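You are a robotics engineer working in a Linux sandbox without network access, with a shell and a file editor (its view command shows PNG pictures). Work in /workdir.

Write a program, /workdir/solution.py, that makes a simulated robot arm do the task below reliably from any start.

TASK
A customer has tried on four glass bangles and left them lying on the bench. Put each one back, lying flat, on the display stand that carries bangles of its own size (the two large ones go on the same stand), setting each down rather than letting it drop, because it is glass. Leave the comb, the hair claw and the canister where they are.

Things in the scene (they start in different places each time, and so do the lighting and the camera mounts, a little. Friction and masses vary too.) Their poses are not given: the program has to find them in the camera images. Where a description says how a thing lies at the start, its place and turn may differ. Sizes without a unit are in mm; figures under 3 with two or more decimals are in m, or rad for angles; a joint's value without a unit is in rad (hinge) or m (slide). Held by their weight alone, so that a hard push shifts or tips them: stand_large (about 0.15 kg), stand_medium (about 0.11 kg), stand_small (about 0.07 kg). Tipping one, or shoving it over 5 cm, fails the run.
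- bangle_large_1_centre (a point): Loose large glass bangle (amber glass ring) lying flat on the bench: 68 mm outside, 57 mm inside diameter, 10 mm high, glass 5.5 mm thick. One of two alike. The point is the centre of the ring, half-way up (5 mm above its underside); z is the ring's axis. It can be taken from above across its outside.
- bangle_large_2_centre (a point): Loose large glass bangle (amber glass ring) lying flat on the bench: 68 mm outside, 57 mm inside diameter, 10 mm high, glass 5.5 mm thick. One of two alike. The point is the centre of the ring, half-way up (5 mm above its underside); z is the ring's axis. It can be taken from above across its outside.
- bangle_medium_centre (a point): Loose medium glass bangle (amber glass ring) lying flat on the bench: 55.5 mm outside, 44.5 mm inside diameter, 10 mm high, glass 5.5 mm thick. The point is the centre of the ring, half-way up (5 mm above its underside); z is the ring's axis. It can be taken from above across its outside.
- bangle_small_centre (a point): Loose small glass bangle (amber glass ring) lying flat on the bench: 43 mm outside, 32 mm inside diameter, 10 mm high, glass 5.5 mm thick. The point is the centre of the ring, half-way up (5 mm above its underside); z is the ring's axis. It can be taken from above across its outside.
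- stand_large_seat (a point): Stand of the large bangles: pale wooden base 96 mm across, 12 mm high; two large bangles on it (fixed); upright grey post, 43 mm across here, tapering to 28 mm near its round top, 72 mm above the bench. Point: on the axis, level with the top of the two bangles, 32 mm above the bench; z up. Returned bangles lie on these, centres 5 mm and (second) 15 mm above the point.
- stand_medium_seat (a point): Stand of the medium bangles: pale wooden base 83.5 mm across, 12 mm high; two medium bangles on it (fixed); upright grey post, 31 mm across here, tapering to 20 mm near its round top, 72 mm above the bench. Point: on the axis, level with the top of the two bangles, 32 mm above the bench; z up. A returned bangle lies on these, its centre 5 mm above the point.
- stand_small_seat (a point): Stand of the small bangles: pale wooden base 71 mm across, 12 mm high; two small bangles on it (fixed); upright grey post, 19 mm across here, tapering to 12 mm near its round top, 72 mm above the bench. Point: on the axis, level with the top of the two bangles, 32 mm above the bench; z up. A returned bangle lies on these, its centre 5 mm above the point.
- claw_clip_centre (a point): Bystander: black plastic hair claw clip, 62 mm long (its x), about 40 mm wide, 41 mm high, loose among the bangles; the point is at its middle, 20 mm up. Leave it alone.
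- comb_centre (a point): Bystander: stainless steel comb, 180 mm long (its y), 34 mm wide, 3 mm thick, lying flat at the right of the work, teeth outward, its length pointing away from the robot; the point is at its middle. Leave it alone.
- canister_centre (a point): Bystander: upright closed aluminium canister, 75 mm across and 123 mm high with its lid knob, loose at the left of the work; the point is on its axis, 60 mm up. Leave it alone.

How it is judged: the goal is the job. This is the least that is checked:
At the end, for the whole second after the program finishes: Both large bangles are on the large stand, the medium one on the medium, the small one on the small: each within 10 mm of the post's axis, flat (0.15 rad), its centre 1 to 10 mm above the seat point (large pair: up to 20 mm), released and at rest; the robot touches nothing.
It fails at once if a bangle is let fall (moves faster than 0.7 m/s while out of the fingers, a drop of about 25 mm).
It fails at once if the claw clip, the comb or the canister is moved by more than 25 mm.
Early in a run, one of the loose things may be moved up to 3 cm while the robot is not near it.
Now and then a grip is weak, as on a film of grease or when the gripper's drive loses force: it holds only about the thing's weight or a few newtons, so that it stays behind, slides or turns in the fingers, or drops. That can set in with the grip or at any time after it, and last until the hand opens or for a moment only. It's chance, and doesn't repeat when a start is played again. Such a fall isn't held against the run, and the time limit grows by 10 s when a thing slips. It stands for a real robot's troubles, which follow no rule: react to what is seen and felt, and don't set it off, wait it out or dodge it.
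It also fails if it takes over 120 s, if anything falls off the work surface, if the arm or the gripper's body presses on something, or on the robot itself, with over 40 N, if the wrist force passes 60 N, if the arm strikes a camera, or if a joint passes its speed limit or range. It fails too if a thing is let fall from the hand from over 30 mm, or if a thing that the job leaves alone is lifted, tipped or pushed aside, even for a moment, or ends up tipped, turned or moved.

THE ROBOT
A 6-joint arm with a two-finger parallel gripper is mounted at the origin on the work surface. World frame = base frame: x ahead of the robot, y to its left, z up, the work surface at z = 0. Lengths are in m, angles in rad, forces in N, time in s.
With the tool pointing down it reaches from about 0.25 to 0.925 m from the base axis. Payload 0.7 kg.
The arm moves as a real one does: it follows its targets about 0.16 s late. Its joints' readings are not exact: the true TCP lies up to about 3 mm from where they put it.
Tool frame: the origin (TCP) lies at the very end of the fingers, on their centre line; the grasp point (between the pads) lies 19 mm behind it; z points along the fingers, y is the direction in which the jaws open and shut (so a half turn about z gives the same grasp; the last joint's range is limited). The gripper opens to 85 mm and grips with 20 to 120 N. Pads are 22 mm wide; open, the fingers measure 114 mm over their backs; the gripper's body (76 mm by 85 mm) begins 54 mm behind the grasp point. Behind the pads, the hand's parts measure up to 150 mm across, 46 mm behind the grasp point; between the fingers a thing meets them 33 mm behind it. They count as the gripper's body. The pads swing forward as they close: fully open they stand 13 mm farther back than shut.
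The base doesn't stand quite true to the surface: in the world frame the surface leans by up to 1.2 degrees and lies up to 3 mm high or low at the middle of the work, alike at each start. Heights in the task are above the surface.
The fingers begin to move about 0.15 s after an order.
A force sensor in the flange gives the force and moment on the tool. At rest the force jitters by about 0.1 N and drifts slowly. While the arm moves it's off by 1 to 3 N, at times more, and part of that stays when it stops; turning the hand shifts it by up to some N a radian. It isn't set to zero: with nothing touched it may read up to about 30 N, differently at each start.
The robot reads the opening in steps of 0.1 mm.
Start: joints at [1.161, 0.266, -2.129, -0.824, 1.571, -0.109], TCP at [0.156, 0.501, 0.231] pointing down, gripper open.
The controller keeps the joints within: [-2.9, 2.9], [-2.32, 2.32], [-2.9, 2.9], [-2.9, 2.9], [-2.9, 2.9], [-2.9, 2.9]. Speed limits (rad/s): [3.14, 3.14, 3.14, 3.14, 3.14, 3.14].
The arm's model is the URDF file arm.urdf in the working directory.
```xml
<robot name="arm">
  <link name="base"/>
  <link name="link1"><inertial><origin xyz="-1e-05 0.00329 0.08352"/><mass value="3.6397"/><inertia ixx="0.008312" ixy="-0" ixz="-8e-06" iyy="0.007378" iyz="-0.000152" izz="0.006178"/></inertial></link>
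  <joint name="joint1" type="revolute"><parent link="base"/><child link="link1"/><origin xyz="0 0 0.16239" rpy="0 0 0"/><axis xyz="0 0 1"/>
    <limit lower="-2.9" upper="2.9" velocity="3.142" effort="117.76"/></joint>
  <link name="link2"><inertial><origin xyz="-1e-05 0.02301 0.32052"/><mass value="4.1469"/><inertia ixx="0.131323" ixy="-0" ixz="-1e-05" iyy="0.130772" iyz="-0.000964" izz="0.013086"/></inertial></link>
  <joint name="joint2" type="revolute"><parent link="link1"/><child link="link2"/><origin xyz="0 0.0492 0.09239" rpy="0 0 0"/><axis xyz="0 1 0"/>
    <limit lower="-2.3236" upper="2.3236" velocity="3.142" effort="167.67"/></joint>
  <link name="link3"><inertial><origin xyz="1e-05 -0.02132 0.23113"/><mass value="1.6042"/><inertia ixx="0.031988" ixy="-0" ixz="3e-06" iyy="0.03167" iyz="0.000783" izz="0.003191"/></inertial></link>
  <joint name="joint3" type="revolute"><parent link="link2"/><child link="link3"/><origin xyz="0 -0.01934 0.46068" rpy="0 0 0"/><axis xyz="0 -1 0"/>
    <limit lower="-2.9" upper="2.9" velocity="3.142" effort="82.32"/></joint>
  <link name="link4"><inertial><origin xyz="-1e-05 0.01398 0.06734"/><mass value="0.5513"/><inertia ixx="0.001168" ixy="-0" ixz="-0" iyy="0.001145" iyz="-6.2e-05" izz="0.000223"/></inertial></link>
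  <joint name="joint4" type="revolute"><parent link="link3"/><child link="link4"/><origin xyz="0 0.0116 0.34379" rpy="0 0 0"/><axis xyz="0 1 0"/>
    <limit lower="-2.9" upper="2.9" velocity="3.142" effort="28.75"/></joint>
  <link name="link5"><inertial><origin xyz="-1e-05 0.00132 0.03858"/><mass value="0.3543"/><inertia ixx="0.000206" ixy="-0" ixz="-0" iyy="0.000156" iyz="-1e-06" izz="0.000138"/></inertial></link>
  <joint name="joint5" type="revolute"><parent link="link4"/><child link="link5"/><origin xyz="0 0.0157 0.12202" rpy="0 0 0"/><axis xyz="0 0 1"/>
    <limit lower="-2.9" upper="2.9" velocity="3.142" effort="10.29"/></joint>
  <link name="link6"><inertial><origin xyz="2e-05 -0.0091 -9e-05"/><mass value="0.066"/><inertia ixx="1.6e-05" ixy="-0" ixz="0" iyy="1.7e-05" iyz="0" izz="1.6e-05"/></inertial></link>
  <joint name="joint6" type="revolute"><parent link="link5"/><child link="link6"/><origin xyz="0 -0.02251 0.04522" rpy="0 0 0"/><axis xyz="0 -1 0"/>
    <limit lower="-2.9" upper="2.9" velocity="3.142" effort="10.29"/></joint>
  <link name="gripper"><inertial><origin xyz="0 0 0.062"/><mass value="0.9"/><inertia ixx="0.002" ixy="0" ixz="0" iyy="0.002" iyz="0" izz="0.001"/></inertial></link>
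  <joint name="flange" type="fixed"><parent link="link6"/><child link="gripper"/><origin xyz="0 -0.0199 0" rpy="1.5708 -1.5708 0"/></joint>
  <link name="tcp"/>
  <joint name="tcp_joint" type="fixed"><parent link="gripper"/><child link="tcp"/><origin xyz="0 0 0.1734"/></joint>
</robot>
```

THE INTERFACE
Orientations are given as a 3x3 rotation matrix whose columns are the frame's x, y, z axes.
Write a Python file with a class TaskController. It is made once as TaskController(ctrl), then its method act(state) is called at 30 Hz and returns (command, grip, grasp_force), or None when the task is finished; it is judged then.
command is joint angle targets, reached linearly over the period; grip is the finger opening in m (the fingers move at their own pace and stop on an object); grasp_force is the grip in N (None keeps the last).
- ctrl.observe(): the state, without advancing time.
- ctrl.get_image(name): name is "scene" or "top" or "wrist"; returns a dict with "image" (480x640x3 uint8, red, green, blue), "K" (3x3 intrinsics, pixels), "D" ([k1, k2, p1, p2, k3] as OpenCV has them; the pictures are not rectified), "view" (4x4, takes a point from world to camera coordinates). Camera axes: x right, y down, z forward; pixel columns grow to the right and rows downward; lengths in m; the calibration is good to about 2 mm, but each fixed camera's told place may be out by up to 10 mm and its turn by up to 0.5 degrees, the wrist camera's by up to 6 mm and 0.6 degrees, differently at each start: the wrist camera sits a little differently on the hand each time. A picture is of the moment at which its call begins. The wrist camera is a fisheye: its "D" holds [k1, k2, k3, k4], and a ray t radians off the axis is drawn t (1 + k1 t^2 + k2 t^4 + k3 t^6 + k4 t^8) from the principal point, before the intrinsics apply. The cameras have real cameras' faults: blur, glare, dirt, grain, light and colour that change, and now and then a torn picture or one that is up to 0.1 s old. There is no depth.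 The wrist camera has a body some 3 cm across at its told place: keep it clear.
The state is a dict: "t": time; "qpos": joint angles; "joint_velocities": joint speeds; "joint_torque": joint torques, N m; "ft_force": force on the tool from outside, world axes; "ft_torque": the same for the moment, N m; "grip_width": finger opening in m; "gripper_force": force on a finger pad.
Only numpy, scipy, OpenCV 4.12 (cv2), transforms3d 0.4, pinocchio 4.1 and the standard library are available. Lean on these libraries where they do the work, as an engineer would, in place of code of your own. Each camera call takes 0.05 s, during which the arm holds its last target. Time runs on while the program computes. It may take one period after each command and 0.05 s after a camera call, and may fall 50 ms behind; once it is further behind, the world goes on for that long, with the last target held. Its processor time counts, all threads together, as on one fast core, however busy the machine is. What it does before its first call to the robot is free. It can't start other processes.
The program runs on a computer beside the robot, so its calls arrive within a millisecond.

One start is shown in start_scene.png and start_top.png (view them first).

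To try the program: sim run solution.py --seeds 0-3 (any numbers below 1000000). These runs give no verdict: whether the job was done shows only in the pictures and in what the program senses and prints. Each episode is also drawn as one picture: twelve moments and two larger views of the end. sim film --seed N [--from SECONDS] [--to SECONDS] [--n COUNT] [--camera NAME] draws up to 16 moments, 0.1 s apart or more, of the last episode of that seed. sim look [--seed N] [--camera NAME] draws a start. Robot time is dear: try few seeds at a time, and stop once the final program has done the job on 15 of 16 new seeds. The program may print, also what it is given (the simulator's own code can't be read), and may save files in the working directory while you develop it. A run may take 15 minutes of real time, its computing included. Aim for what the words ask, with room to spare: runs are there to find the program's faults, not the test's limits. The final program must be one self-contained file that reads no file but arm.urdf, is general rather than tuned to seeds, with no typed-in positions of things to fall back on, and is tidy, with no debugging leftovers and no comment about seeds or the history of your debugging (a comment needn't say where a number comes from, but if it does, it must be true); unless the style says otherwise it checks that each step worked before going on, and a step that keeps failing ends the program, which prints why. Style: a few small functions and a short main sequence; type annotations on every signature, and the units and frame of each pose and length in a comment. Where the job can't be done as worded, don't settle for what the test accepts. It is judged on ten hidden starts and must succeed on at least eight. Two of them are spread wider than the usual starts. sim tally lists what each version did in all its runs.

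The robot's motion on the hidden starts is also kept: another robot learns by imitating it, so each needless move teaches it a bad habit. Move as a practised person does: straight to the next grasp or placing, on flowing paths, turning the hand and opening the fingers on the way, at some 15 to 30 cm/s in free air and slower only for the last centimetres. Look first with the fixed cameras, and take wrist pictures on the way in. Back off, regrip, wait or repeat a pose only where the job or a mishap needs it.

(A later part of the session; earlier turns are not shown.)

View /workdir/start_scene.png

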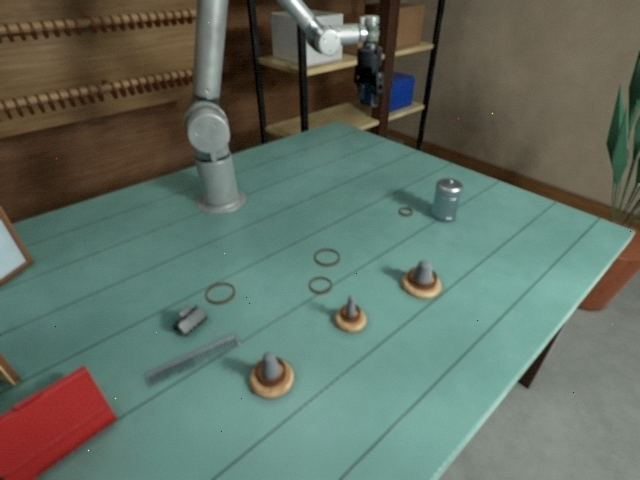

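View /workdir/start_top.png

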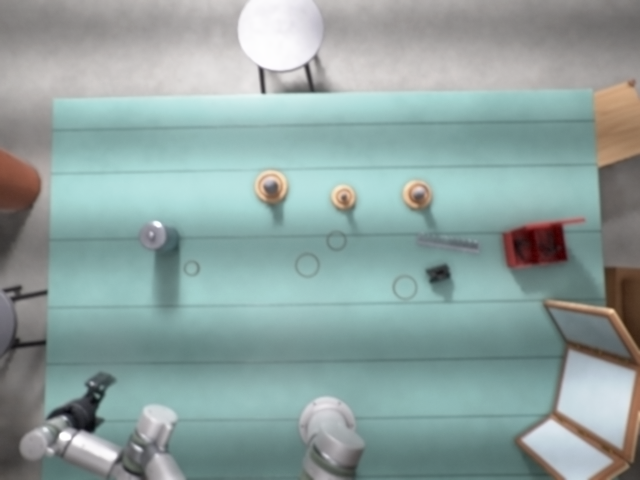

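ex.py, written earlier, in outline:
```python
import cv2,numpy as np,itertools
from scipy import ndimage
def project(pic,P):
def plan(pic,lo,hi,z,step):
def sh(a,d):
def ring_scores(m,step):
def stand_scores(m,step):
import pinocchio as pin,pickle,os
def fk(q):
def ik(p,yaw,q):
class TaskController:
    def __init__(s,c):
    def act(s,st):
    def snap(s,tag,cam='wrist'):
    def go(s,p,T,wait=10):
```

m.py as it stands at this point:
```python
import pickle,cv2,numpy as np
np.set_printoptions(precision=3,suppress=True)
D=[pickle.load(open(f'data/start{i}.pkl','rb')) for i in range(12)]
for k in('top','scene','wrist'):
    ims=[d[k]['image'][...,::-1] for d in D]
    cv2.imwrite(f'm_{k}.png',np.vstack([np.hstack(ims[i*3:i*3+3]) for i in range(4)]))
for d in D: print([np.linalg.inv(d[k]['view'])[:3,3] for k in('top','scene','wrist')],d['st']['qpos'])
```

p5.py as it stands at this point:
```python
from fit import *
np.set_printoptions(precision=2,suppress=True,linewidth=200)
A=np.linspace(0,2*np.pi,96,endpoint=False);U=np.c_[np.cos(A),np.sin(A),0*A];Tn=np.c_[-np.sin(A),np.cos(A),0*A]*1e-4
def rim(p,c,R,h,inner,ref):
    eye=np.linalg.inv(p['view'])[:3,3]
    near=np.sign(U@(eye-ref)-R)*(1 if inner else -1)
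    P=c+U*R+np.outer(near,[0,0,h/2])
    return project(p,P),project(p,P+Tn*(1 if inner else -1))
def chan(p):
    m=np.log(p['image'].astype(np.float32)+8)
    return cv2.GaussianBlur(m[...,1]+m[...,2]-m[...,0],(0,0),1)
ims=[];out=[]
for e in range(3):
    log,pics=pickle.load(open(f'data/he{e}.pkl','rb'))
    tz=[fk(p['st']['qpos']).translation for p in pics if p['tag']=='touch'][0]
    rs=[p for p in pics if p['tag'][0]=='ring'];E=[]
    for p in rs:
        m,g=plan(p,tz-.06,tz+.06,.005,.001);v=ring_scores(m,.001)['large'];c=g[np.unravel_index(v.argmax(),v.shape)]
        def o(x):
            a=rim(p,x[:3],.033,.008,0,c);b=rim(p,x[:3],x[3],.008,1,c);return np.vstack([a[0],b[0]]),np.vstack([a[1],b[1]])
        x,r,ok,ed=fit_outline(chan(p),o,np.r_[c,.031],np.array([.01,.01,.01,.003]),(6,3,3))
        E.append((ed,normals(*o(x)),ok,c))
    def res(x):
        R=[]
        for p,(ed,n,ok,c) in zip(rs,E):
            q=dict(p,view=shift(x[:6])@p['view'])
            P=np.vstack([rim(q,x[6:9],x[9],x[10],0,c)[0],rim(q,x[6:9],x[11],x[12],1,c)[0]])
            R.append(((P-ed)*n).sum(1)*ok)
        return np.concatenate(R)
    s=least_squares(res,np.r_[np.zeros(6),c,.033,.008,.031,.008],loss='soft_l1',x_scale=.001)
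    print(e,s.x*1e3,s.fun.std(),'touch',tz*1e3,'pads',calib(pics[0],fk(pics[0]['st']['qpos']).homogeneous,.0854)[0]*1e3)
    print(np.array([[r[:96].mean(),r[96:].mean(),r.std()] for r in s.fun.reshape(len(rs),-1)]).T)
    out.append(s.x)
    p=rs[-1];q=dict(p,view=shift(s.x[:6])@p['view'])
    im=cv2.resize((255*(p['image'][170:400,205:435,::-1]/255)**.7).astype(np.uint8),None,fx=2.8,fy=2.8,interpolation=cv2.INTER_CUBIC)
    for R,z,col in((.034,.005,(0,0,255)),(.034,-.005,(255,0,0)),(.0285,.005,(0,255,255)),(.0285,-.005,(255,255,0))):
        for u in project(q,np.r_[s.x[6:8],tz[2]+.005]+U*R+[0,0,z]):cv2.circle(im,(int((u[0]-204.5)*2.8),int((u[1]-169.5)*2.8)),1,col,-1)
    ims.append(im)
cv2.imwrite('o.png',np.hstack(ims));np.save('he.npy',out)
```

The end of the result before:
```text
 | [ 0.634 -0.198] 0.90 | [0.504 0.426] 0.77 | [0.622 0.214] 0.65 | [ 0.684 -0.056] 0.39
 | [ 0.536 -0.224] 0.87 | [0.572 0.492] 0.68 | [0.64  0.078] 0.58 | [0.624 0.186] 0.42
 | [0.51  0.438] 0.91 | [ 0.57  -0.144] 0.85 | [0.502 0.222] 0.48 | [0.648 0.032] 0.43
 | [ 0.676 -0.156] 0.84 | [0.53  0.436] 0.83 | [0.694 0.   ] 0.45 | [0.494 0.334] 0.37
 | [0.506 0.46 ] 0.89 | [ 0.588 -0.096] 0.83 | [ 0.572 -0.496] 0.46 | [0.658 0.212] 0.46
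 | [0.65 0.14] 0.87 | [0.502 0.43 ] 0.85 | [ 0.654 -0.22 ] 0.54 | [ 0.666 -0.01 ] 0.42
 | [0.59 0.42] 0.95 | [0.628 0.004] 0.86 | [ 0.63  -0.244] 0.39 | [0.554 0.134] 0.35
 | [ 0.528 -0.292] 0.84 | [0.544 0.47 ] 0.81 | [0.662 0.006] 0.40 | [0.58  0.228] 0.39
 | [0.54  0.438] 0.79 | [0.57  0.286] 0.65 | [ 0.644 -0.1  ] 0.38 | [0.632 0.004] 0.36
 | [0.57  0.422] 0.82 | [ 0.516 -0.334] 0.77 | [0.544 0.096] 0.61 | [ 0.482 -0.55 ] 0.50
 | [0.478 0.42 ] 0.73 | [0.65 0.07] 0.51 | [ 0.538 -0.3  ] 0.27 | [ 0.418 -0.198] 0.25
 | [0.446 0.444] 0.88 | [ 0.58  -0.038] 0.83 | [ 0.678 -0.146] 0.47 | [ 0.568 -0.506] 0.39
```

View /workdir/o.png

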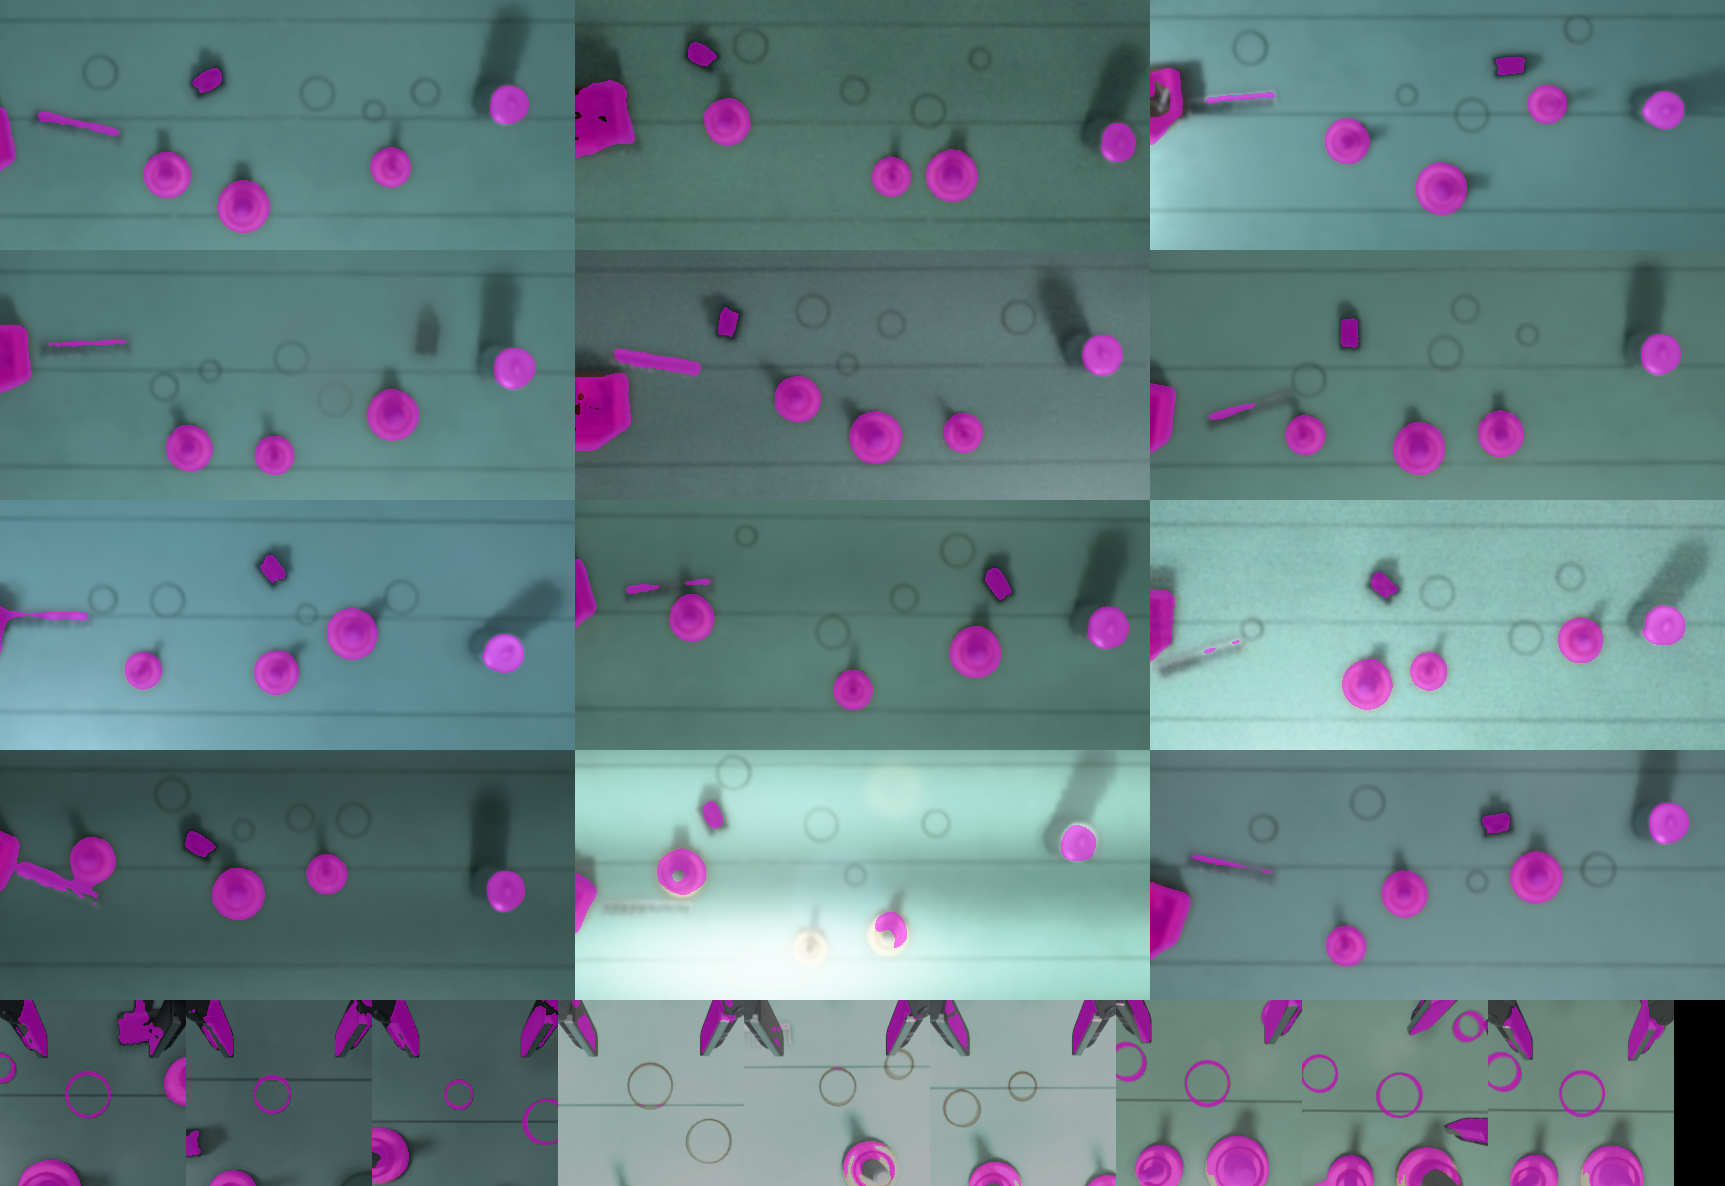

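```bash
cd /workdir; cat > solution.py <<'E'
"""Put four glass bangles back on the stands of their sizes.

The fixed cameras give the layout; the wrist camera, calibrated on the finger pads, steers each approach;
the force sensor tells when a bangle is seated.

Units are m, rad, s and N. Positions are in the world frame unless a comment says otherwise.
A hand pose is [x, y, z, yaw, lean_x, lean_y]: the TCP, the heading of the tool's x axis (the camera's side)
and the tool's lean from straight down as a world rotation vector.
"""
import itertools
from collections import deque
from dataclasses import dataclass, field
from typing import Any, Callable, Generator, Optional

import cv2
import numpy as np
import pinocchio as pin
from scipy import ndimage
from scipy.optimize import least_squares

Array = np.ndarray
Picture = dict[str, Any]
Steps = Generator[None, None, Any]  # yields once per control period
Outline = Callable[[Array], tuple[Array, Array]]  # parameters -> pixels on an edge, pixels just ahead along it

# The things (m; heights above the bench).
RADIUS = {"large": 0.034, "medium": 0.02775, "small": 0.0215}  # outside of a bangle
BANGLES = ("large", "large", "medium", "small")
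GLASS, BANGLE_HEIGHT = 0.0055, 0.010
BASE_MARGIN = 0.014  # a stand's base reaches this far beyond its bangles
BASE_EDGE_Z, BASE_EDGE_HEIGHT = 0.004, 0.006  # middle and height of the band that forms the base's outline
SEAT_Z, POST_Z = 0.032, 0.072
CANISTER_RADIUS, LID_Z = 0.0375, 0.11
BENCH_LOW, BENCH_HIGH = np.array([0.2, -0.6]), np.array([0.9, 0.64])  # corners (x, y) of the area searched

# The motion.
PERIOD = 1 / 30
SPEED, RISE_SPEED, CREEP_SPEED = 0.28, 0.2, 0.008  # m/s
ACCELERATION, JOINT_SPEED = 1.3, 2.0  # m/s^2, rad/s
POSE_SCALE = np.array([1, 1, 1, 0.15, 0.15, 0.15])  # m of travel per unit of each part of a hand pose
CRUISE_Z, CRUISE_Z_BY_CANISTER = 0.105, 0.145  # TCP heights that clear the posts, and the canister
TIP_GAP = 0.0015  # fingertips above the bench once shut on a bangle
JAW_PLAY = 0.008  # gap between each open pad and the bangle
GRIP_FORCE = 25.0
BUMP_FORCE, TOUCH_FORCE = 8.0, 2.5
TRIES = 4


class Mishap(Exception):
    """A step went wrong in a way that another try may mend."""


class Failure(Exception):
    """The job cannot be finished."""


@dataclass(eq=False)
class Thing:
    size: str
    centre: Array  # world, m: a bangle's centre, or the point where a stand's axis meets the bench
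    lean: Array = field(default_factory=lambda: np.zeros(2))  # of its axis: world rotation vector (x, y), rad


@dataclass
class Layout:
    bangles: list[Thing]  # those not yet returned
    stands: dict[str, Thing]
    canister: Array  # world (x, y), m
    clutter: Array  # rows as find_clutter gives them


# ---------------------------------------------------------------- pictures

def project(picture: Picture, points: Array) -> Array:
    """Pixels of points (m, in the frame that the picture's view starts from)."""
    view, matrix, k = picture["view"], picture["K"], picture["D"]
    local = points @ view[:3, :3].T + view[:3, 3]
    off_axis = np.hypot(local[..., 0], local[..., 1]) + 1e-12
    if len(k) == 4:
        angle = np.arctan2(off_axis, local[..., 2])
        gain = angle * np.polyval([*k[::-1], 1], angle ** 2) / off_axis
    else:
        gain = np.polyval([k[4], k[1], k[0], 1], (off_axis / local[..., 2]) ** 2) / local[..., 2]
    return local[..., :2] * gain[..., None] * np.diag(matrix)[:2] + matrix[:2, 2]


def sample(image: Array, pixels: Array) -> Array:
    return cv2.remap(image, pixels.astype(np.float32), None, cv2.INTER_LINEAR, borderMode=cv2.BORDER_REPLICATE)


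class Plan:
    """A picture redrawn on the level plane at height z, between the corners low and high (world, m)."""

    def __init__(self, picture: Picture, low: Array, high: Array, z: float, step: float = 0.002) -> None:
        axes = np.arange(low[0], high[0], step), np.arange(low[1], high[1], step), [z]
        self.step = step
        self.points = np.stack(np.meshgrid(*axes, indexing="ij"), axis=-1)[:, :, 0]
        self.log_colour = np.log(sample(picture["image"], project(picture, self.points)).astype(np.float32) + 8)

    def channel(self, red: float, green: float, blue: float) -> Array:
        return cv2.GaussianBlur(self.log_colour @ np.float32([red, green, blue]), (0, 0), 0.002 / self.step)

    def at(self, layer: Array, offset: Array) -> Array:
        """The layer's values at an offset (world x, y, m) from each point."""
        rows, columns = np.round(offset / self.step)
        return cv2.warpAffine(layer, np.float32([[1, 0, -columns], [0, 1, -rows]]), layer.shape[::-1],
                              flags=cv2.INTER_NEAREST, borderMode=cv2.BORDER_REPLICATE)

    def distance(self, point: Array) -> Array:
        return np.hypot(self.points[..., 0] - point[0], self.points[..., 1] - point[1])

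    def peak(self, score: Array) -> tuple[Array, float]:
        index = np.unravel_index(score.argmax(), score.shape)
        return self.points[index].copy(), float(score[index])


def directions(count: int) -> Array:
    """Unit vectors (x, y) evenly spread round a circle."""
    angle = np.arange(count) * 2 * np.pi / count
    return np.column_stack([np.cos(angle), np.sin(angle)])


def bangle_score(plan: Plan, size: str) -> Array:
    """Per point, up to 1: how much of a thin amber circle of this size surrounds it."""
    teal, score = plan.channel(-1, 1, 1), 0
    for u in directions(24)[:12]:
        ridge = np.tanh((np.minimum(plan.at(teal, 0.008 * u), plan.at(teal, -0.008 * u)) - teal) / 0.05)
        reach = (RADIUS[size] - 0.002) * u
        score = score + plan.at(ridge, reach) + plan.at(ridge, -reach)
    return score / 24


def disc_score(plan: Plan, layer: Array, radius: float) -> Array:
    """Per point, up to 1: how much of the rim of a disc (radius in m), bright in the layer, surrounds it."""
    score = 0
    for u in directions(24)[:12]:
        edge = np.tanh((plan.at(layer, -0.004 * u) - plan.at(layer, 0.004 * u)) / 0.2)
        score = score + plan.at(edge, radius * u) - plan.at(edge, -radius * u)
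    return score / 24


def stand_score(plan: Plan, size: str) -> Array:
    """The wooden base is both redder and yellower than the bench."""
    radius = RADIUS[size] + BASE_MARGIN
    return np.minimum(disc_score(plan, plan.channel(1, 0, -1), radius),
                      disc_score(plan, plan.channel(0, 2, -2), radius))


def fuse(top: Array, scene: Array) -> Array:
    """Join the fixed cameras' scores, which may be some cm apart, keeping the top camera's peaks if it has any."""
    slack = np.ones((31, 31), np.uint8)
    return (cv2.dilate(top, slack) + cv2.dilate(scene, slack) + np.maximum(top, 0.5 * scene)) / 3


def find_stands(top: Plan, scene: Plan) -> dict[str, Thing]:
    scores = {size: fuse(stand_score(top, size), stand_score(scene, size)) for size in RADIUS}
    any_size, spots = np.max(list(scores.values()), axis=0), []
    for _ in RADIUS:
        spot, score = top.peak(any_size)
        if score < 0.2:
            raise Mishap("fewer than three stands are in sight")
        any_size[top.distance(spot) < 0.075] = -1
        spots.append({size: top.peak(np.where(top.distance(spot) < 0.012, scores[size], -1)) for size in RADIUS})
    sizes = max(itertools.permutations(RADIUS), key=lambda order: sum(s[k][1] for s, k in zip(spots, order)))
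    return {size: Thing(size, spot[size][0] * [1, 1, 0]) for spot, size in zip(spots, sizes)}


def find_bangles(top: Plan, scene: Plan, stands: dict[str, Thing]) -> list[Thing]:
    """The loose bangles, clearest first."""
    off_stands = np.all([top.distance(s.centre) > RADIUS[s.size] + 0.02 for s in stands.values()], axis=0)
    scores = {size: fuse(bangle_score(top, size) * off_stands, bangle_score(scene, size) * off_stands)
              for size in RADIUS}
    wanted, found = list(BANGLES), []
    while wanted:
        size = max(wanted, key=lambda k: scores[k].max())
        centre, score = top.peak(scores[size])
        if score < 0.35:
            raise Mishap(f"a {size} bangle is not in sight")
        wanted.remove(size)
        found.append(Thing(size, centre))
        for layer in scores.values():
            layer[top.distance(centre) < 0.045] = -1
    return found


def find_canister(picture: Picture, stands: dict[str, Thing]) -> Array:
    """World (x, y) of the canister's pale lid, from the top camera."""
    plan = Plan(picture, BENCH_LOW * [1, 0], BENCH_HIGH, LID_Z)
    score = disc_score(plan, plan.channel(1, 0, 0), CANISTER_RADIUS)
    for stand in stands.values():
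        score[plan.distance(stand.centre) < 0.07] = -1
    return plan.peak(score)[0][:2]


def find_clutter(plan: Plan) -> Array:
    """Rows [x, y, doubt] (world, m) of all that is not bare bench. Faint marks, which may be mere shadows,
    have a doubt: they count as that much farther from the fingers than they are."""
    coarse = cv2.resize(plan.log_colour, None, fx=plan.step / 0.02, fy=plan.step / 0.02, interpolation=cv2.INTER_AREA)
    bench = cv2.resize(ndimage.median_filter(coarse, size=(9, 9, 1), mode="mirror"), plan.points.shape[1::-1])
    change = cv2.GaussianBlur(plan.log_colour - bench, (0, 0), 0.002 / plan.step)
    redder, darker = change[..., 0] - change[..., 1], -change[..., 1]
    plain = (redder > 0.11) | (darker > 0.8)
    faint = ndimage.binary_opening((redder > 0.04) | (darker > 0.07), iterations=round(0.006 / plan.step))
    return np.column_stack([plan.points[plain | faint][:, :2], np.where(plain, 0, 0.012)[plain | faint]])


def survey(top_picture: Picture, scene_picture: Picture) -> Layout:
    top, scene = (Plan(p, BENCH_LOW, BENCH_HIGH, BANGLE_HEIGHT / 2) for p in (top_picture, scene_picture))
    stands = find_stands(top, scene)
    return Layout(find_bangles(top, scene, stands), stands, find_canister(top_picture, stands), find_clutter(top))


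# ---------------------------------------------------------------- outlines in the wrist picture

def edge_normals(pixels: Array, ahead: Array) -> Array:
    along = (ahead - pixels) / np.linalg.norm(ahead - pixels, axis=1, keepdims=True)
    return np.column_stack([along[:, 1], -along[:, 0]])


def fit_outline(layer: Array, outline: Outline, guess: Array, spread: Array,
                reaches: tuple[int, ...]) -> tuple[Array, float]:
    """Fit the outline of something darker than its surroundings, seeking edges within each reach (pixels) in turn.
    Spread is the guess's uncertainty. Returns the parameters and the share of the outline that lies on an edge."""
    def misses(x: Array) -> Array:
        return np.sum((outline(x)[0] - edges) * normals, axis=1)

    fit = guess
    for reach in reaches:
        pixels, ahead = outline(fit)
        normals, steps = edge_normals(pixels, ahead), np.arange(-reach - 1, reach + 1.1, 0.5)
        slope = np.gradient(sample(layer, pixels[:, None] + steps[:, None] * normals[:, None]), 0.5, axis=1)
        best = slope[:, 1:-1].argmax(axis=1) + 1
        before, peak, after = (slope[np.arange(len(best)), best + i] for i in (-1, 0, 1))
        seen = (peak > 0.006) & (peak > before) & (peak > after)
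        fraction = seen * (after - before) / np.maximum(2 * peak - before - after, 1e-9) / 4
        edges = pixels + normals * (steps[best] + fraction)[:, None]
        for _ in range(2):
            weights = seen / np.sqrt(1 + (misses(fit) / (0.4 * reach)) ** 2)
            fit = least_squares(lambda x: np.r_[weights * misses(x), (x - guess) / spread], fit,
                                x_scale=spread, method="lm", ftol=1e-2).x
    return fit, float(np.mean(seen & (np.abs(misses(fit)) < 1.5)))


def tip_setback(opening: float) -> float:
    """How far the fingertips stand behind the TCP at an opening (both m): the pads swing on links."""
    return 0.0572 - np.sqrt(0.0575 ** 2 - (opening / 2 - 0.0057) ** 2)


def pad_edges(opening: float) -> tuple[Array, Array]:
    """Points on the rounded pads' silhouette as the wrist camera sees it, and points just ahead (tool frame, m)."""
    corners = np.array([[[8.2, 5.8, 0], [8.2, 1.8, 0]], [[7, 0.9, 0], [-7, 0.9, 0]], [[-11, 0.6, -4], [-11, 0.6, -24]]])
    lines = np.linspace(corners[:, 0], corners[:, 1], 10) / 1000 + [0, opening / 2, -tip_setback(opening)]
    points, step = lines.reshape(-1, 3), np.tile(lines[1] - lines[0], (10, 1))
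    mirror = np.array([1, -1, 1])
    return np.vstack([points, points * mirror]), np.vstack([points - step, (points + step) * mirror])


def calibrate_wrist(picture: Picture, tool: Array, opening: float) -> Array:
    """The 4x4 correction to the wrist camera's told view that puts the pads where they are seen."""
    def correction(x: Array) -> Array:
        return pin.SE3(pin.exp3(x[3:]), x[:3]).homogeneous

    def outline(x: Array) -> tuple[Array, Array]:
        corrected = dict(picture, view=correction(x) @ view)
        return project(corrected, points), project(corrected, ahead)

    view, (points, ahead) = picture["view"] @ tool, pad_edges(opening)
    green = cv2.GaussianBlur(picture["image"][..., 1].astype(np.float32), (0, 0), 1)
    green /= green.mean()
    pixels, normals = outline(np.zeros(6))[0], edge_normals(*outline(np.zeros(6)))
    shifts = np.mgrid[-25:26, -25:26].reshape(2, -1).T[:, None]
    contrast = sample(green, pixels + shifts + 2 * normals) - sample(green, pixels + shifts - 2 * normals)
    shift = shifts[np.tanh(contrast / 0.1).sum(axis=1).argmax(), 0]
    guess = np.r_[shift * np.mean(points @ view[2, :3] + view[2, 3]) / picture["K"][0, 0], np.zeros(4)]
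    fit, share = fit_outline(green, outline, guess, np.repeat([0.005, 0.003], 3), (5, 3, 2))
    if share < 0.7:
        raise Mishap("the finger pads cannot be made out in the wrist picture")
    return correction(fit)


def leaning(lean: Array) -> Array:
    """The rotation matrix of a lean (world rotation vector x, y, rad)."""
    return pin.exp3(np.array([lean[0], lean[1], 0.0]))


def band_outline(picture: Picture, guess: Array, radius: float, height: float) -> Outline:
    """The outer silhouette of a round band (m), as a function of [x, y, z of its centre, lean_x, lean_y]."""
    def outline(x: Array) -> tuple[Array, Array]:
        pixels = project(picture, rim @ leaning(x[3:]).T + x[:3])
        return pixels, pixels + np.roll(pixels, 1, axis=0) - np.roll(pixels, -1, axis=0)

    eye = leaning(guess[3:]).T @ (np.linalg.inv(picture["view"])[:3, 3] - guess[:3])
    outward = directions(64)
    facing = np.tanh((outward @ eye[:2] - radius) / 0.01)
    rim = np.column_stack([outward * radius, -facing * height / 2])
    return outline


def fit_bangle(picture: Picture, bangle: Thing, may_lean: bool) -> tuple[Thing, float]:
    """Refine a bangle's pose from a guess that is right to a few mm. Also returns the share of its outline seen."""
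    teal = cv2.GaussianBlur(np.log(picture["image"].astype(np.float32) + 8) @ np.float32([-1, 1, 1]), (0, 0), 1)
    guess, spread = np.r_[bangle.centre, bangle.lean], np.repeat([0.01, 0.2 if may_lean else 0.001], [3, 2])
    fit, share = fit_outline(teal, band_outline(picture, guess, RADIUS[bangle.size], 0.003), guess, spread, (7, 4, 2))
    return Thing(bangle.size, fit[:3], fit[3:]), share


def locate(picture: Picture, thing: Thing, z: float, score: Callable[[Plan, str], Array]) -> Array:
    """The best match (world, m, at height z) within a few cm of where a thing is thought to be."""
    plan = Plan(picture, thing.centre - 0.11, thing.centre + 0.11, z)
    distance = plan.distance(thing.centre)
    return plan.peak(np.where(distance < 0.06, score(plan, thing.size) - 2 * distance, -1))[0]


def sight_bangle(picture: Picture, bangle: Thing) -> Optional[Thing]:
    guess = Thing(bangle.size, locate(picture, bangle, bangle.centre[2], bangle_score))
    found, share = fit_bangle(picture, guess, may_lean=False)
    return found if share > 0.6 else None


def sight_stand(picture: Picture, stand: Thing) -> Optional[Thing]:
    colour = picture["image"].astype(np.float32)
    blue = cv2.GaussianBlur(colour[..., 2] - colour[..., 0], (0, 0), 1) / colour.mean()
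    guess = np.r_[locate(picture, stand, stand.centre[2] + BASE_EDGE_Z, stand_score), 0, 0]
    outline = band_outline(picture, guess, RADIUS[stand.size] + BASE_MARGIN, BASE_EDGE_HEIGHT)
    fit, share = fit_outline(blue, outline, guess, np.repeat([0.01, 0.001], [3, 2]), (7, 4, 2))
    return Thing(stand.size, fit[:3] - [0, 0, BASE_EDGE_Z]) if share > 0.55 else None


class Track:
    """Keeps a thing's pose up to date from wrist pictures. Two sightings must agree, as a picture may be stale."""

    def __init__(self, thing: Thing, sight: Callable[[Picture, Thing], Optional[Thing]]) -> None:
        self.thing, self.sight = thing, sight
        self.sightings: list[Thing] = []
        self.sure, self.doubts = False, 0

    def update(self, picture: Picture) -> bool:
        """True if the picture moved or confirmed the estimate."""
        seen = self.sight(picture, self.thing)
        if seen:
            self.sightings.append(seen)
        agreeing = [s for s in self.sightings if seen and np.linalg.norm(s.centre - seen.centre) < 0.003]
        useful = len(agreeing) > int(self.sure)
        if useful:
            weights = 2.0 ** np.arange(len(agreeing))
            self.thing.centre = np.average([s.centre for s in agreeing], axis=0, weights=weights)
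            self.thing.lean = np.average([s.lean for s in agreeing], axis=0, weights=weights)
            self.sure = len(agreeing) > 1
        self.doubts += not self.sure
        if self.doubts > 12:
            raise Mishap("the wrist camera cannot make out the target")
        return useful


# ---------------------------------------------------------------- planning

def box_distance(points: Array, low: tuple[float, float], high: tuple[float, float]) -> Array:
    return np.linalg.norm(np.maximum(np.maximum(np.subtract(low, points), points - high), 0), axis=-1)


def clearance(yaw: float, bangle: Thing, clutter: Array, canister: Array) -> float:
    """Room (m) between the open fingers and the clutter, and between the hand and the canister, at a grasp."""
    to_hand = pin.exp3(np.array([0, 0, yaw]))[:2, :2]
    radius, local = RADIUS[bangle.size], (canister - bangle.centre[:2]) @ to_hand
    hand = min(box_distance(local, (-0.04, -0.08), (0.04, 0.08)), box_distance(local, (0, -0.03), (0.11, 0.03)))
    fingers = box_distance(np.abs((clutter[:, :2] - bangle.centre[:2]) @ to_hand),
                           (0, radius), (0.014, radius + JAW_PLAY + 0.015))
    return float(np.min(fingers + clutter[:, 2], initial=hand - CANISTER_RADIUS - 0.01))


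def bearing(point: Array) -> float:
    return float(np.arctan2(point[1], point[0]))


def choose_yaw(pose: Array, bangle: Thing, clutter: Array, canister: Array, enough: float) -> float:
    """The yaw with enough room (m), or the most room, that asks least turning of the wrist from the given pose."""
    distance = np.linalg.norm(clutter[:, :2] - bangle.centre[:2], axis=1) - RADIUS[bangle.size]
    clutter = clutter[(distance > 0.005) & (distance < 0.05)]
    unturned = pose[3] - bearing(pose) + bearing(bangle.centre)
    yaws = unturned + np.arange(-40, 41) * 0.09
    yaws = yaws[np.abs(yaws - bearing(bangle.centre)) < 1.75]
    return max(yaws, key=lambda yaw: min(clearance(yaw, bangle, clutter, canister), enough)
               - 0.003 * abs(yaw - unturned))


def outlines(things: list[Thing], margin: float) -> Array:
    """Clutter rows for the rims of things whose radius is their bangle size's plus a margin (m)."""
    rims = [thing.centre[:2] + directions(48) * (RADIUS[thing.size] + margin) for thing in things]
    return np.pad(np.reshape(rims, (-1, 2)), ((0, 0), (0, 1)))


def shortest_order(start: Array, layout: Layout) -> list[Thing]:
    def length(order: tuple[Thing, ...]) -> float:
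        stops = [start[:3]] + [t.centre for bangle in order for t in (bangle, layout.stands[bangle.size])]
        return float(np.linalg.norm(np.diff(stops, axis=0), axis=1).sum())

    return list(min(itertools.permutations(layout.bangles), key=length))


def cruise_height(start: Array, end: Array, canister: Array) -> float:
    """The TCP's height (m) for travel between two points."""
    passing = np.linalg.norm(np.linspace(start[:2], end[:2], 30) - canister, axis=1).min()
    return CRUISE_Z_BY_CANISTER if passing < 0.13 else CRUISE_Z


# ---------------------------------------------------------------- the robot

def rotation(pose: Array) -> Array:
    """The tool's orientation at a hand pose."""
    return leaning(pose[4:]) @ pin.exp3(np.array([0, 0, pose[3]])) @ np.diag([1.0, -1.0, -1.0])


def pace(distance: float, limit: float) -> float:
    """The speed (m/s) from which the hand brakes gently to rest in a distance (m)."""
    return min(limit, np.sqrt(1.2 * distance + 0.05 ** 2) - 0.05)


class Robot:
    """Holds the commands, turns wishes for the hand's motion into joint targets, and reads the sensors."""

    def __init__(self, ctrl: Any) -> None:
        self.ctrl = ctrl
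        self.model = pin.buildModelFromUrdf("arm.urdf")
        self.data, self.tcp = self.model.createData(), self.model.getFrameId("tcp")
        self.state = ctrl.observe()
        self.joints, self.opening = np.array(self.state["qpos"]), 0.085
        tool = self.tool()
        self.pose = np.r_[tool[:3, 3], bearing(tool[:3, 0]), 0, 0]  # the commanded hand pose
        self.velocity = np.zeros(6)  # of the pose times POSE_SCALE, m/s
        self.lifts: deque[float] = deque(maxlen=10)  # recent upward forces on the tool, N
        self.wrist_correction, self.last_look = np.eye(4), -np.inf

    def sense(self, state: dict[str, Any]) -> None:
        self.state = state
        self.lifts.append(state["ft_force"][2])

    def tool(self) -> Array:
        """The measured tool frame in the world, 4x4."""
        pin.framesForwardKinematics(self.model, self.data, np.asarray(self.state["qpos"]))
        return self.data.oMf[self.tcp].homogeneous

    def push(self) -> float:
        """The rise in upward force (N) over the last third of a second, which the sensor's drift does not reach."""
        return self.lifts[-1] - float(np.median(self.lifts))

    def may_look(self) -> bool:
        return self.state["t"] > self.last_look + 0.17

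    def look(self) -> Picture:
        picture, self.last_look = self.ctrl.get_image("wrist"), self.state["t"]
        return dict(picture, view=self.wrist_correction @ picture["view"])

    def solve(self, pose: Array) -> Array:
        """Joint angles for a hand pose near the commanded one."""
        joints, goal = self.joints, pin.SE3(rotation(pose), pose[:3])
        for _ in range(3):
            jacobian = pin.computeFrameJacobian(self.model, self.data, joints, self.tcp)
            pin.framesForwardKinematics(self.model, self.data, joints)
            joints = joints + np.linalg.solve(jacobian, pin.log6(self.data.oMf[self.tcp].actInv(goal)).vector)
        return joints

    def drive(self, wish: Array) -> None:
        """Advance the command one period at a velocity (scaled pose, m/s), within the arm's limits."""
        change = wish - self.velocity
        self.velocity += change / max(1.0, np.linalg.norm(change) / (ACCELERATION * PERIOD))
        joints = self.solve(self.pose + self.velocity / POSE_SCALE * PERIOD)
        self.velocity /= max(1.0, np.abs(joints - self.joints).max() / (JOINT_SPEED * PERIOD))
        self.pose = self.pose + self.velocity / POSE_SCALE * PERIOD
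        self.joints = self.solve(self.pose)
        if np.any(np.abs(self.joints) > self.model.upperPositionLimit - 0.005):
            raise Failure("the target is out of the arm's reach")

    def steer(self, goal: Array, cruise: float, floor: float = -np.inf, sink_speed: float = RISE_SPEED) -> float:
        """One period along an arc to a hand pose: up to the cruise height, across, and down as the hand lines up,
        but not below the floor (TCP heights, m). Returns the distance left (m)."""
        gap = (goal - self.pose) * POSE_SCALE
        across = gap * [1, 1, 0, 1, 1, 1]
        distance, z = np.linalg.norm(across) + 1e-9, self.pose[2]
        aim = min(goal[2] + 7 * max(distance - 0.001, 0), np.clip(z, cruise, cruise + 0.3 * distance))
        aim = max(aim if distance > 0.012 else min(aim, z), goal[2], floor)
        wish = across / distance * pace(distance, SPEED) * (distance < 0.012 or z > min(aim, cruise) - 0.045)
        wish[2] = np.sign(aim - z) * pace(abs(aim - z), RISE_SPEED if aim > z else sink_speed)
        self.drive(wish / max(1.0, np.linalg.norm(wish) / SPEED))
        return float(np.linalg.norm(gap))

    def halt(self) -> None:
        """Stop pressing: command the height at which the hand is."""
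        self.pose[2] = self.tool()[2, 3]
        self.velocity[:] = 0
        self.drive(np.zeros(6))

    def wait_for(self, done: Callable[[], bool], timeout: float) -> Steps:
        """Come to rest until something holds; False if it does not within the timeout (s)."""
        end = self.state["t"] + timeout
        while not done() and self.state["t"] < end:
            self.drive(np.zeros(6))
            yield
        return done()

    def move(self, goal: Array, cruise: float) -> Steps:
        while self.steer(goal, cruise) > 0.002:
            yield

    def rise(self) -> Steps:
        yield from self.move(np.r_[self.pose[:2], max(self.pose[2], CRUISE_Z), self.pose[3:]], CRUISE_Z)

    def holds(self, size: str) -> bool:
        return abs(self.state["grip_width"] - 2 * RADIUS[size]) < 0.003


# ---------------------------------------------------------------- the job

def first_look(robot: Robot) -> Layout:
    """Calibrate the wrist camera and find everything."""
    for _ in range(TRIES):
        try:
            wrist, top, scene = (robot.ctrl.get_image(name) for name in ("wrist", "top", "scene"))
            robot.wrist_correction = calibrate_wrist(wrist, robot.tool(), robot.state["grip_width"])
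            return survey(top, scene)
        except Mishap as mishap:
            reason = mishap
    raise Failure(reason)


def grasp_pose(bangle: Thing, yaw: float) -> Array:
    """The hand pose at which the shut fingertips end just above the bangle's underside."""
    depth = BANGLE_HEIGHT / 2 - TIP_GAP + tip_setback(2 * RADIUS[bangle.size])
    return np.r_[bangle.centre - leaning(bangle.lean)[:, 2] * depth, yaw, bangle.lean]


def pick(robot: Robot, bangle: Thing, layout: Layout) -> Steps:
    """Go to a bangle and grip it. Returns its centre in the tool frame (m)."""
    others = np.vstack([outlines([b for b in layout.bangles if b is not bangle], 0),
                        outlines(list(layout.stands.values()), BASE_MARGIN)])
    yaw = choose_yaw(robot.pose, bangle, np.vstack([layout.clutter, others]), layout.canister, 0.022)
    cruise, track = cruise_height(robot.pose, bangle.centre, layout.canister), Track(bangle, sight_bangle)
    room_checked = False
    while True:
        tcp = robot.tool()[:3, 3]
        if tcp[2] > POST_Z:
            robot.opening = 2 * (RADIUS[bangle.size] + JAW_PLAY)
        near = np.linalg.norm((tcp - bangle.centre)[:2]) < 0.07
        if near and robot.may_look() and not (track.sure and tcp[2] < bangle.centre[2] + 0.025):
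            picture = robot.look()
            if track.update(picture) and track.sure and not room_checked:
                room_checked = True
                plan = Plan(picture, bangle.centre - 0.12, bangle.centre + 0.12, bangle.centre[2])
                yaw = choose_yaw(grasp_pose(bangle, yaw), bangle, find_clutter(plan), layout.canister, 0.006)
        if robot.steer(grasp_pose(bangle, yaw), cruise, -np.inf if track.sure else 0.06) < 0.001:
            break
        if near and robot.push() > BUMP_FORCE:
            robot.halt()
            raise Mishap("the fingers met something on the way down")
        yield
    robot.opening = 2 * RADIUS[bangle.size] - 0.01
    gripped = yield from robot.wait_for(
        lambda: robot.holds(bangle.size) and robot.state["gripper_force"] > GRIP_FORCE / 2, 1.0)
    if not (gripped or robot.holds(bangle.size)):
        raise Mishap("the fingers did not shut on the bangle")
    return (np.linalg.inv(robot.tool()) @ np.r_[bangle.centre, 1])[:3] * [1, 0, 1]


def place(robot: Robot, stand: Thing, level: int, held: Array, layout: Layout) -> Steps:
    """Carry a bangle, its centre held at a point of the tool frame (m), to its stand and set it down
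    on top of the given number of returned bangles."""
    yaw = choose_yaw(robot.pose, stand, np.empty((0, 3)), layout.canister, 0.022)
    cruise, track = cruise_height(robot.pose, stand.centre, layout.canister), Track(stand, sight_stand)
    offset = rotation(np.array([0, 0, 0, yaw, 0, 0])) @ held
    seat = np.array([0, 0, SEAT_Z + BANGLE_HEIGHT * (level + 0.5)])
    creeping = False
    while True:
        if not robot.holds(stand.size):
            raise Mishap("the bangle slipped out of the fingers")
        tcp, goal = robot.tool()[:3, 3], np.r_[stand.centre + seat - offset, yaw, 0, 0]
        near, above = np.linalg.norm((tcp - goal[:3])[:2]) < 0.06, tcp[2] - goal[2]
        if near and robot.push() > (TOUCH_FORCE if above < 0.005 else BUMP_FORCE):
            robot.halt()
            if above > 0.007:
                raise Mishap("the bangle met something above its seat")
            break
        if near and robot.may_look() and tcp[2] > POST_Z:
            track.update(robot.look())
        if above < -0.004:
            break
        if creeping:
            robot.drive(np.array([0, 0, -CREEP_SPEED, 0, 0, 0]))
        else:
            floor = -np.inf if track.sure else POST_Z + 0.015
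            creeping = robot.steer(goal + [0, 0, 0.001, 0, 0, 0], cruise, floor, 0.13) < 0.001
        yield
    yield from release(robot, stand.size)


def release(robot: Robot, size: str) -> Steps:
    robot.opening = 2 * (RADIUS[size] + JAW_PLAY)
    if not (yield from robot.wait_for(lambda: robot.state["grip_width"] > robot.opening - JAW_PLAY, 1.5)):
        raise Failure("the fingers do not open")


def return_bangle(robot: Robot, bangle: Thing, layout: Layout) -> Steps:
    level = BANGLES.count(bangle.size) - sum(b.size == bangle.size for b in layout.bangles)
    for _ in range(TRIES):
        try:
            held = yield from pick(robot, bangle, layout)
            yield from place(robot, layout.stands[bangle.size], level, held, layout)
            layout.bangles.remove(bangle)
            return
        except Mishap as mishap:
            print(f"{robot.state['t']:.1f} s, {bangle.size} bangle: {mishap}")
            raise Failure(mishap)
    raise Failure(f"the {bangle.size} bangle is not back after {TRIES} tries")


def job(robot: Robot) -> Steps:
    layout = first_look(robot)
    for bangle in shortest_order(robot.pose, layout):
        yield from return_bangle(robot, bangle, layout)
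    yield from robot.rise()
    print(f"{robot.state['t']:.1f} s: all bangles are back")


class TaskController:
    def __init__(self, ctrl: Any) -> None:
        self.robot = Robot(ctrl)
        self.steps = job(self.robot)

    def act(self, state: dict[str, Any]) -> Optional[tuple[Array, float, float]]:
        self.robot.sense(state)
        try:
            next(self.steps)
        except StopIteration:
            return None
        except Failure as failure:
            print(f"Stopped: {failure}")
            return None
        return self.robot.joints, self.robot.opening, GRIP_FORCE
E
cat > devtail.py <<'E'

# ---- development recorder
import pickle, time, os
_TC=TaskController; _LOG=dict(steps=[],pics=[],ev=[])
class _Ctrl:
    def __init__(s,c): s.c=c
    def observe(s): return s.c.observe()
    def get_image(s,n):
        st=s.c.observe();p=s.c.get_image(n);_LOG['pics'].append(dict(p,name=n,st=st));return p
def _wrap(name):
    f=globals()[name]
    def g(*a,**k):
        import copy
        b=copy.deepcopy([x for x in a if isinstance(x,Thing)])
        r=f(*a,**k);_LOG['ev'].append((name,len(_LOG['pics'])-1,len(_LOG['steps']),b,copy.deepcopy(r)));return r
    globals()[name]=g
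for _n in('sight_bangle','sight_stand','survey','calibrate_wrist','choose_yaw'):_wrap(_n)
class TaskController(_TC):
    def __init__(s,c): super().__init__(_Ctrl(c))
    def act(s,st):
        try: r=super().act(st)
        except Exception:
            import traceback;print(traceback.format_exc());r=None
        _LOG['steps'].append((st,s.robot.pose.copy(),s.robot.opening))
        if r is None:
            n=f'r{int(time.time()*100)%10**8}';pickle.dump(_LOG,open(f'data/{n}.pkl','wb'));print('LOG',n)
        return r
E
cat > t1.py <<'E'
import pickle,time
from solution import *
import solution as S
from ex import fk
np.set_printoptions(precision=1,suppress=True,linewidth=200)
ims=[]
for i in range(12):
    d=pickle.load(open(f'data/start{i}.pkl','rb'));t=time.process_time()
    C=calibrate_wrist(d['wrist'],fk(d['st']['qpos']).homogeneous,d['st']['grip_width']);t1=time.process_time()
    L=survey(d['top'],d['scene'])
    print(i,C[:3,3]*1e3,pin.log3(C[:3,:3])*1e3,f'{t1-t:.2f} {time.process_time()-t1:.2f}',[(x.size[0],*(x.centre[:2]*1e3).round().astype(int).tolist()) for x in [*L.stands.values(),*L.bangles]],L.canister*1e3)
    P=Plan(d['top'],BENCH_LOW,BENCH_HIGH,.005);im=np.clip(np.exp(P.log_colour[...,::-1])-8,0,255).astype(np.uint8)
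    ij=np.round((L.clutter[:,:2]-BENCH_LOW)/.002).astype(int)
    im[ij[:,0],ij[:,1]]=im[ij[:,0],ij[:,1]]//2+np.where(L.clutter[:,2:]>0,[0,127,127],[127,0,127]).astype(np.uint8)
    for b in L.bangles:
        oth=np.vstack([L.clutter,outlines([x for x in L.bangles if x is not b],0),outlines(list(L.stands.values()),.014)])
        y=choose_yaw(np.array([.5,0,0,0,0,0]),b,oth,L.canister,.022)
        for s in(1,-1):
            q=np.array([[a,s*(RADIUS[b.size]+r)] for a,r in((-.014,0),(.014,0),(.014,.023),(-.014,.023))])@np.array([[np.cos(y),np.sin(y)],[-np.sin(y),np.cos(y)]])+b.centre[:2]
            cv2.polylines(im,[((q-BENCH_LOW)/.002)[:,::-1].round().astype(np.int32)],True,(0,0,255))
    ims.append(im[30:300])
cv2.imwrite('o.png',np.vstack([np.hstack(ims[i*3:i*3+3]) for i in range(4)]))
H=np.load('he.npy')
for e in range(3):
    log,pics=pickle.load(open(f'data/he{e}.pkl','rb'));p=pics[0];C=calibrate_wrist(p,fk(p['st']['qpos']).homogeneous,p['st']['grip_width'])
    print('truth',H[e,:9]*1e3)
    for p in pics[2:]:
        if p['tag']=='touch':continue
        t=time.process_time()
        r=(sight_bangle if p['tag'][0]=='ring' else sight_stand)(dict(p,view=C@p['view']),Thing('large',p['tag'][2]))
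        print('  ',p['tag'][0],r and r.centre*1e3,f'{time.process_time()-t:.3f}',end='')
    print()
E
OMP_NUM_THREADS=1 python3 t1.py
```

View /workdir/o.png

```text
0 [-0.4  0.5 -0.2] [ 0.1 -0.6 -0.7] 0.29 3.58 [('l', 708, -64), ('s', 628, 232), ('m', 644, -214), ('m', 484, 300), ('l', 486, 84), ('l', 444, -350), ('s', 520, 196)] [504. 426.]
1 [0.1 4.3 4.6] [0.1 1.8 5.3] 0.05 3.32 [('m', 538, -242), ('s', 646, 82), ('l', 642, 202), ('m', 480, 8), ('l', 520, 156), ('l', 390, -200), ('s', 416, 260)] [572. 492.]
2 [-4.7  2.8  2.2] [-0.  -0.4 -2.2] 0.06 3.01 [('m', 580, -156), ('s', 506, 244), ('l', 672, 34), ('l', 530, 92), ('s', 490, -38), ('l', 394, -350), ('m', 358, 306)] [510. 438.]
3 [1.3 3.8 1.4] [-0.1 -1.3 -3.7] 0.06 3.27 [('s', 706, -2), ('m', 692, -172), ('l', 626, 232), ('m', 572, -222), ('l', 514, 32), ('s', 540, -130), ('l', 598, 120)] [530. 436.]
4 [ 1.3  1.5 -1.6] [ 0.  -0.5 -1.1] 0.06 3.29 [('m', 592, -108), ('l', 670, 48), ('s', 664, 224), ('l', 422, -76), ('m', 448, 82), ('l', 434, 338), ('s', 528, -6)] [506. 460.]
5 [-2.3  0.7  1.1] [ 0.2 -0.4 -2.4] 0.06 3.07 [('s', 666, -240), ('l', 692, -12), ('m', 662, 150), ('l', 506, 40), ('s', 468, 204), ('m', 416, 80), ('l', 560, -234)] [502. 430.]
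6 [ 0.7 -4.8  3.7] [0.1 1.4 4.8] 0.07 3.53 [('s', 640, -264), ('m', 644, 2), ('l', 566, 154), ('l', 500, -216), ('m', 498, -346), ('l', 494, 252), ('s', 528, 62)] [590. 420.]
Traceback (most recent call last):
  File "/workdir/t1.py", line 9, in <module>
    C=calibrate_wrist(d['wrist'],fk(d['st']['qpos']).homogeneous,d['st']['grip_width']);t1=time.process_time()
  File "/workdir/solution.py", line 277, in calibrate_wrist
    raise Mishap("the finger pads cannot be made out in the wrist picture")
solution.Mishap: the finger pads cannot be made out in the wrist picture
```

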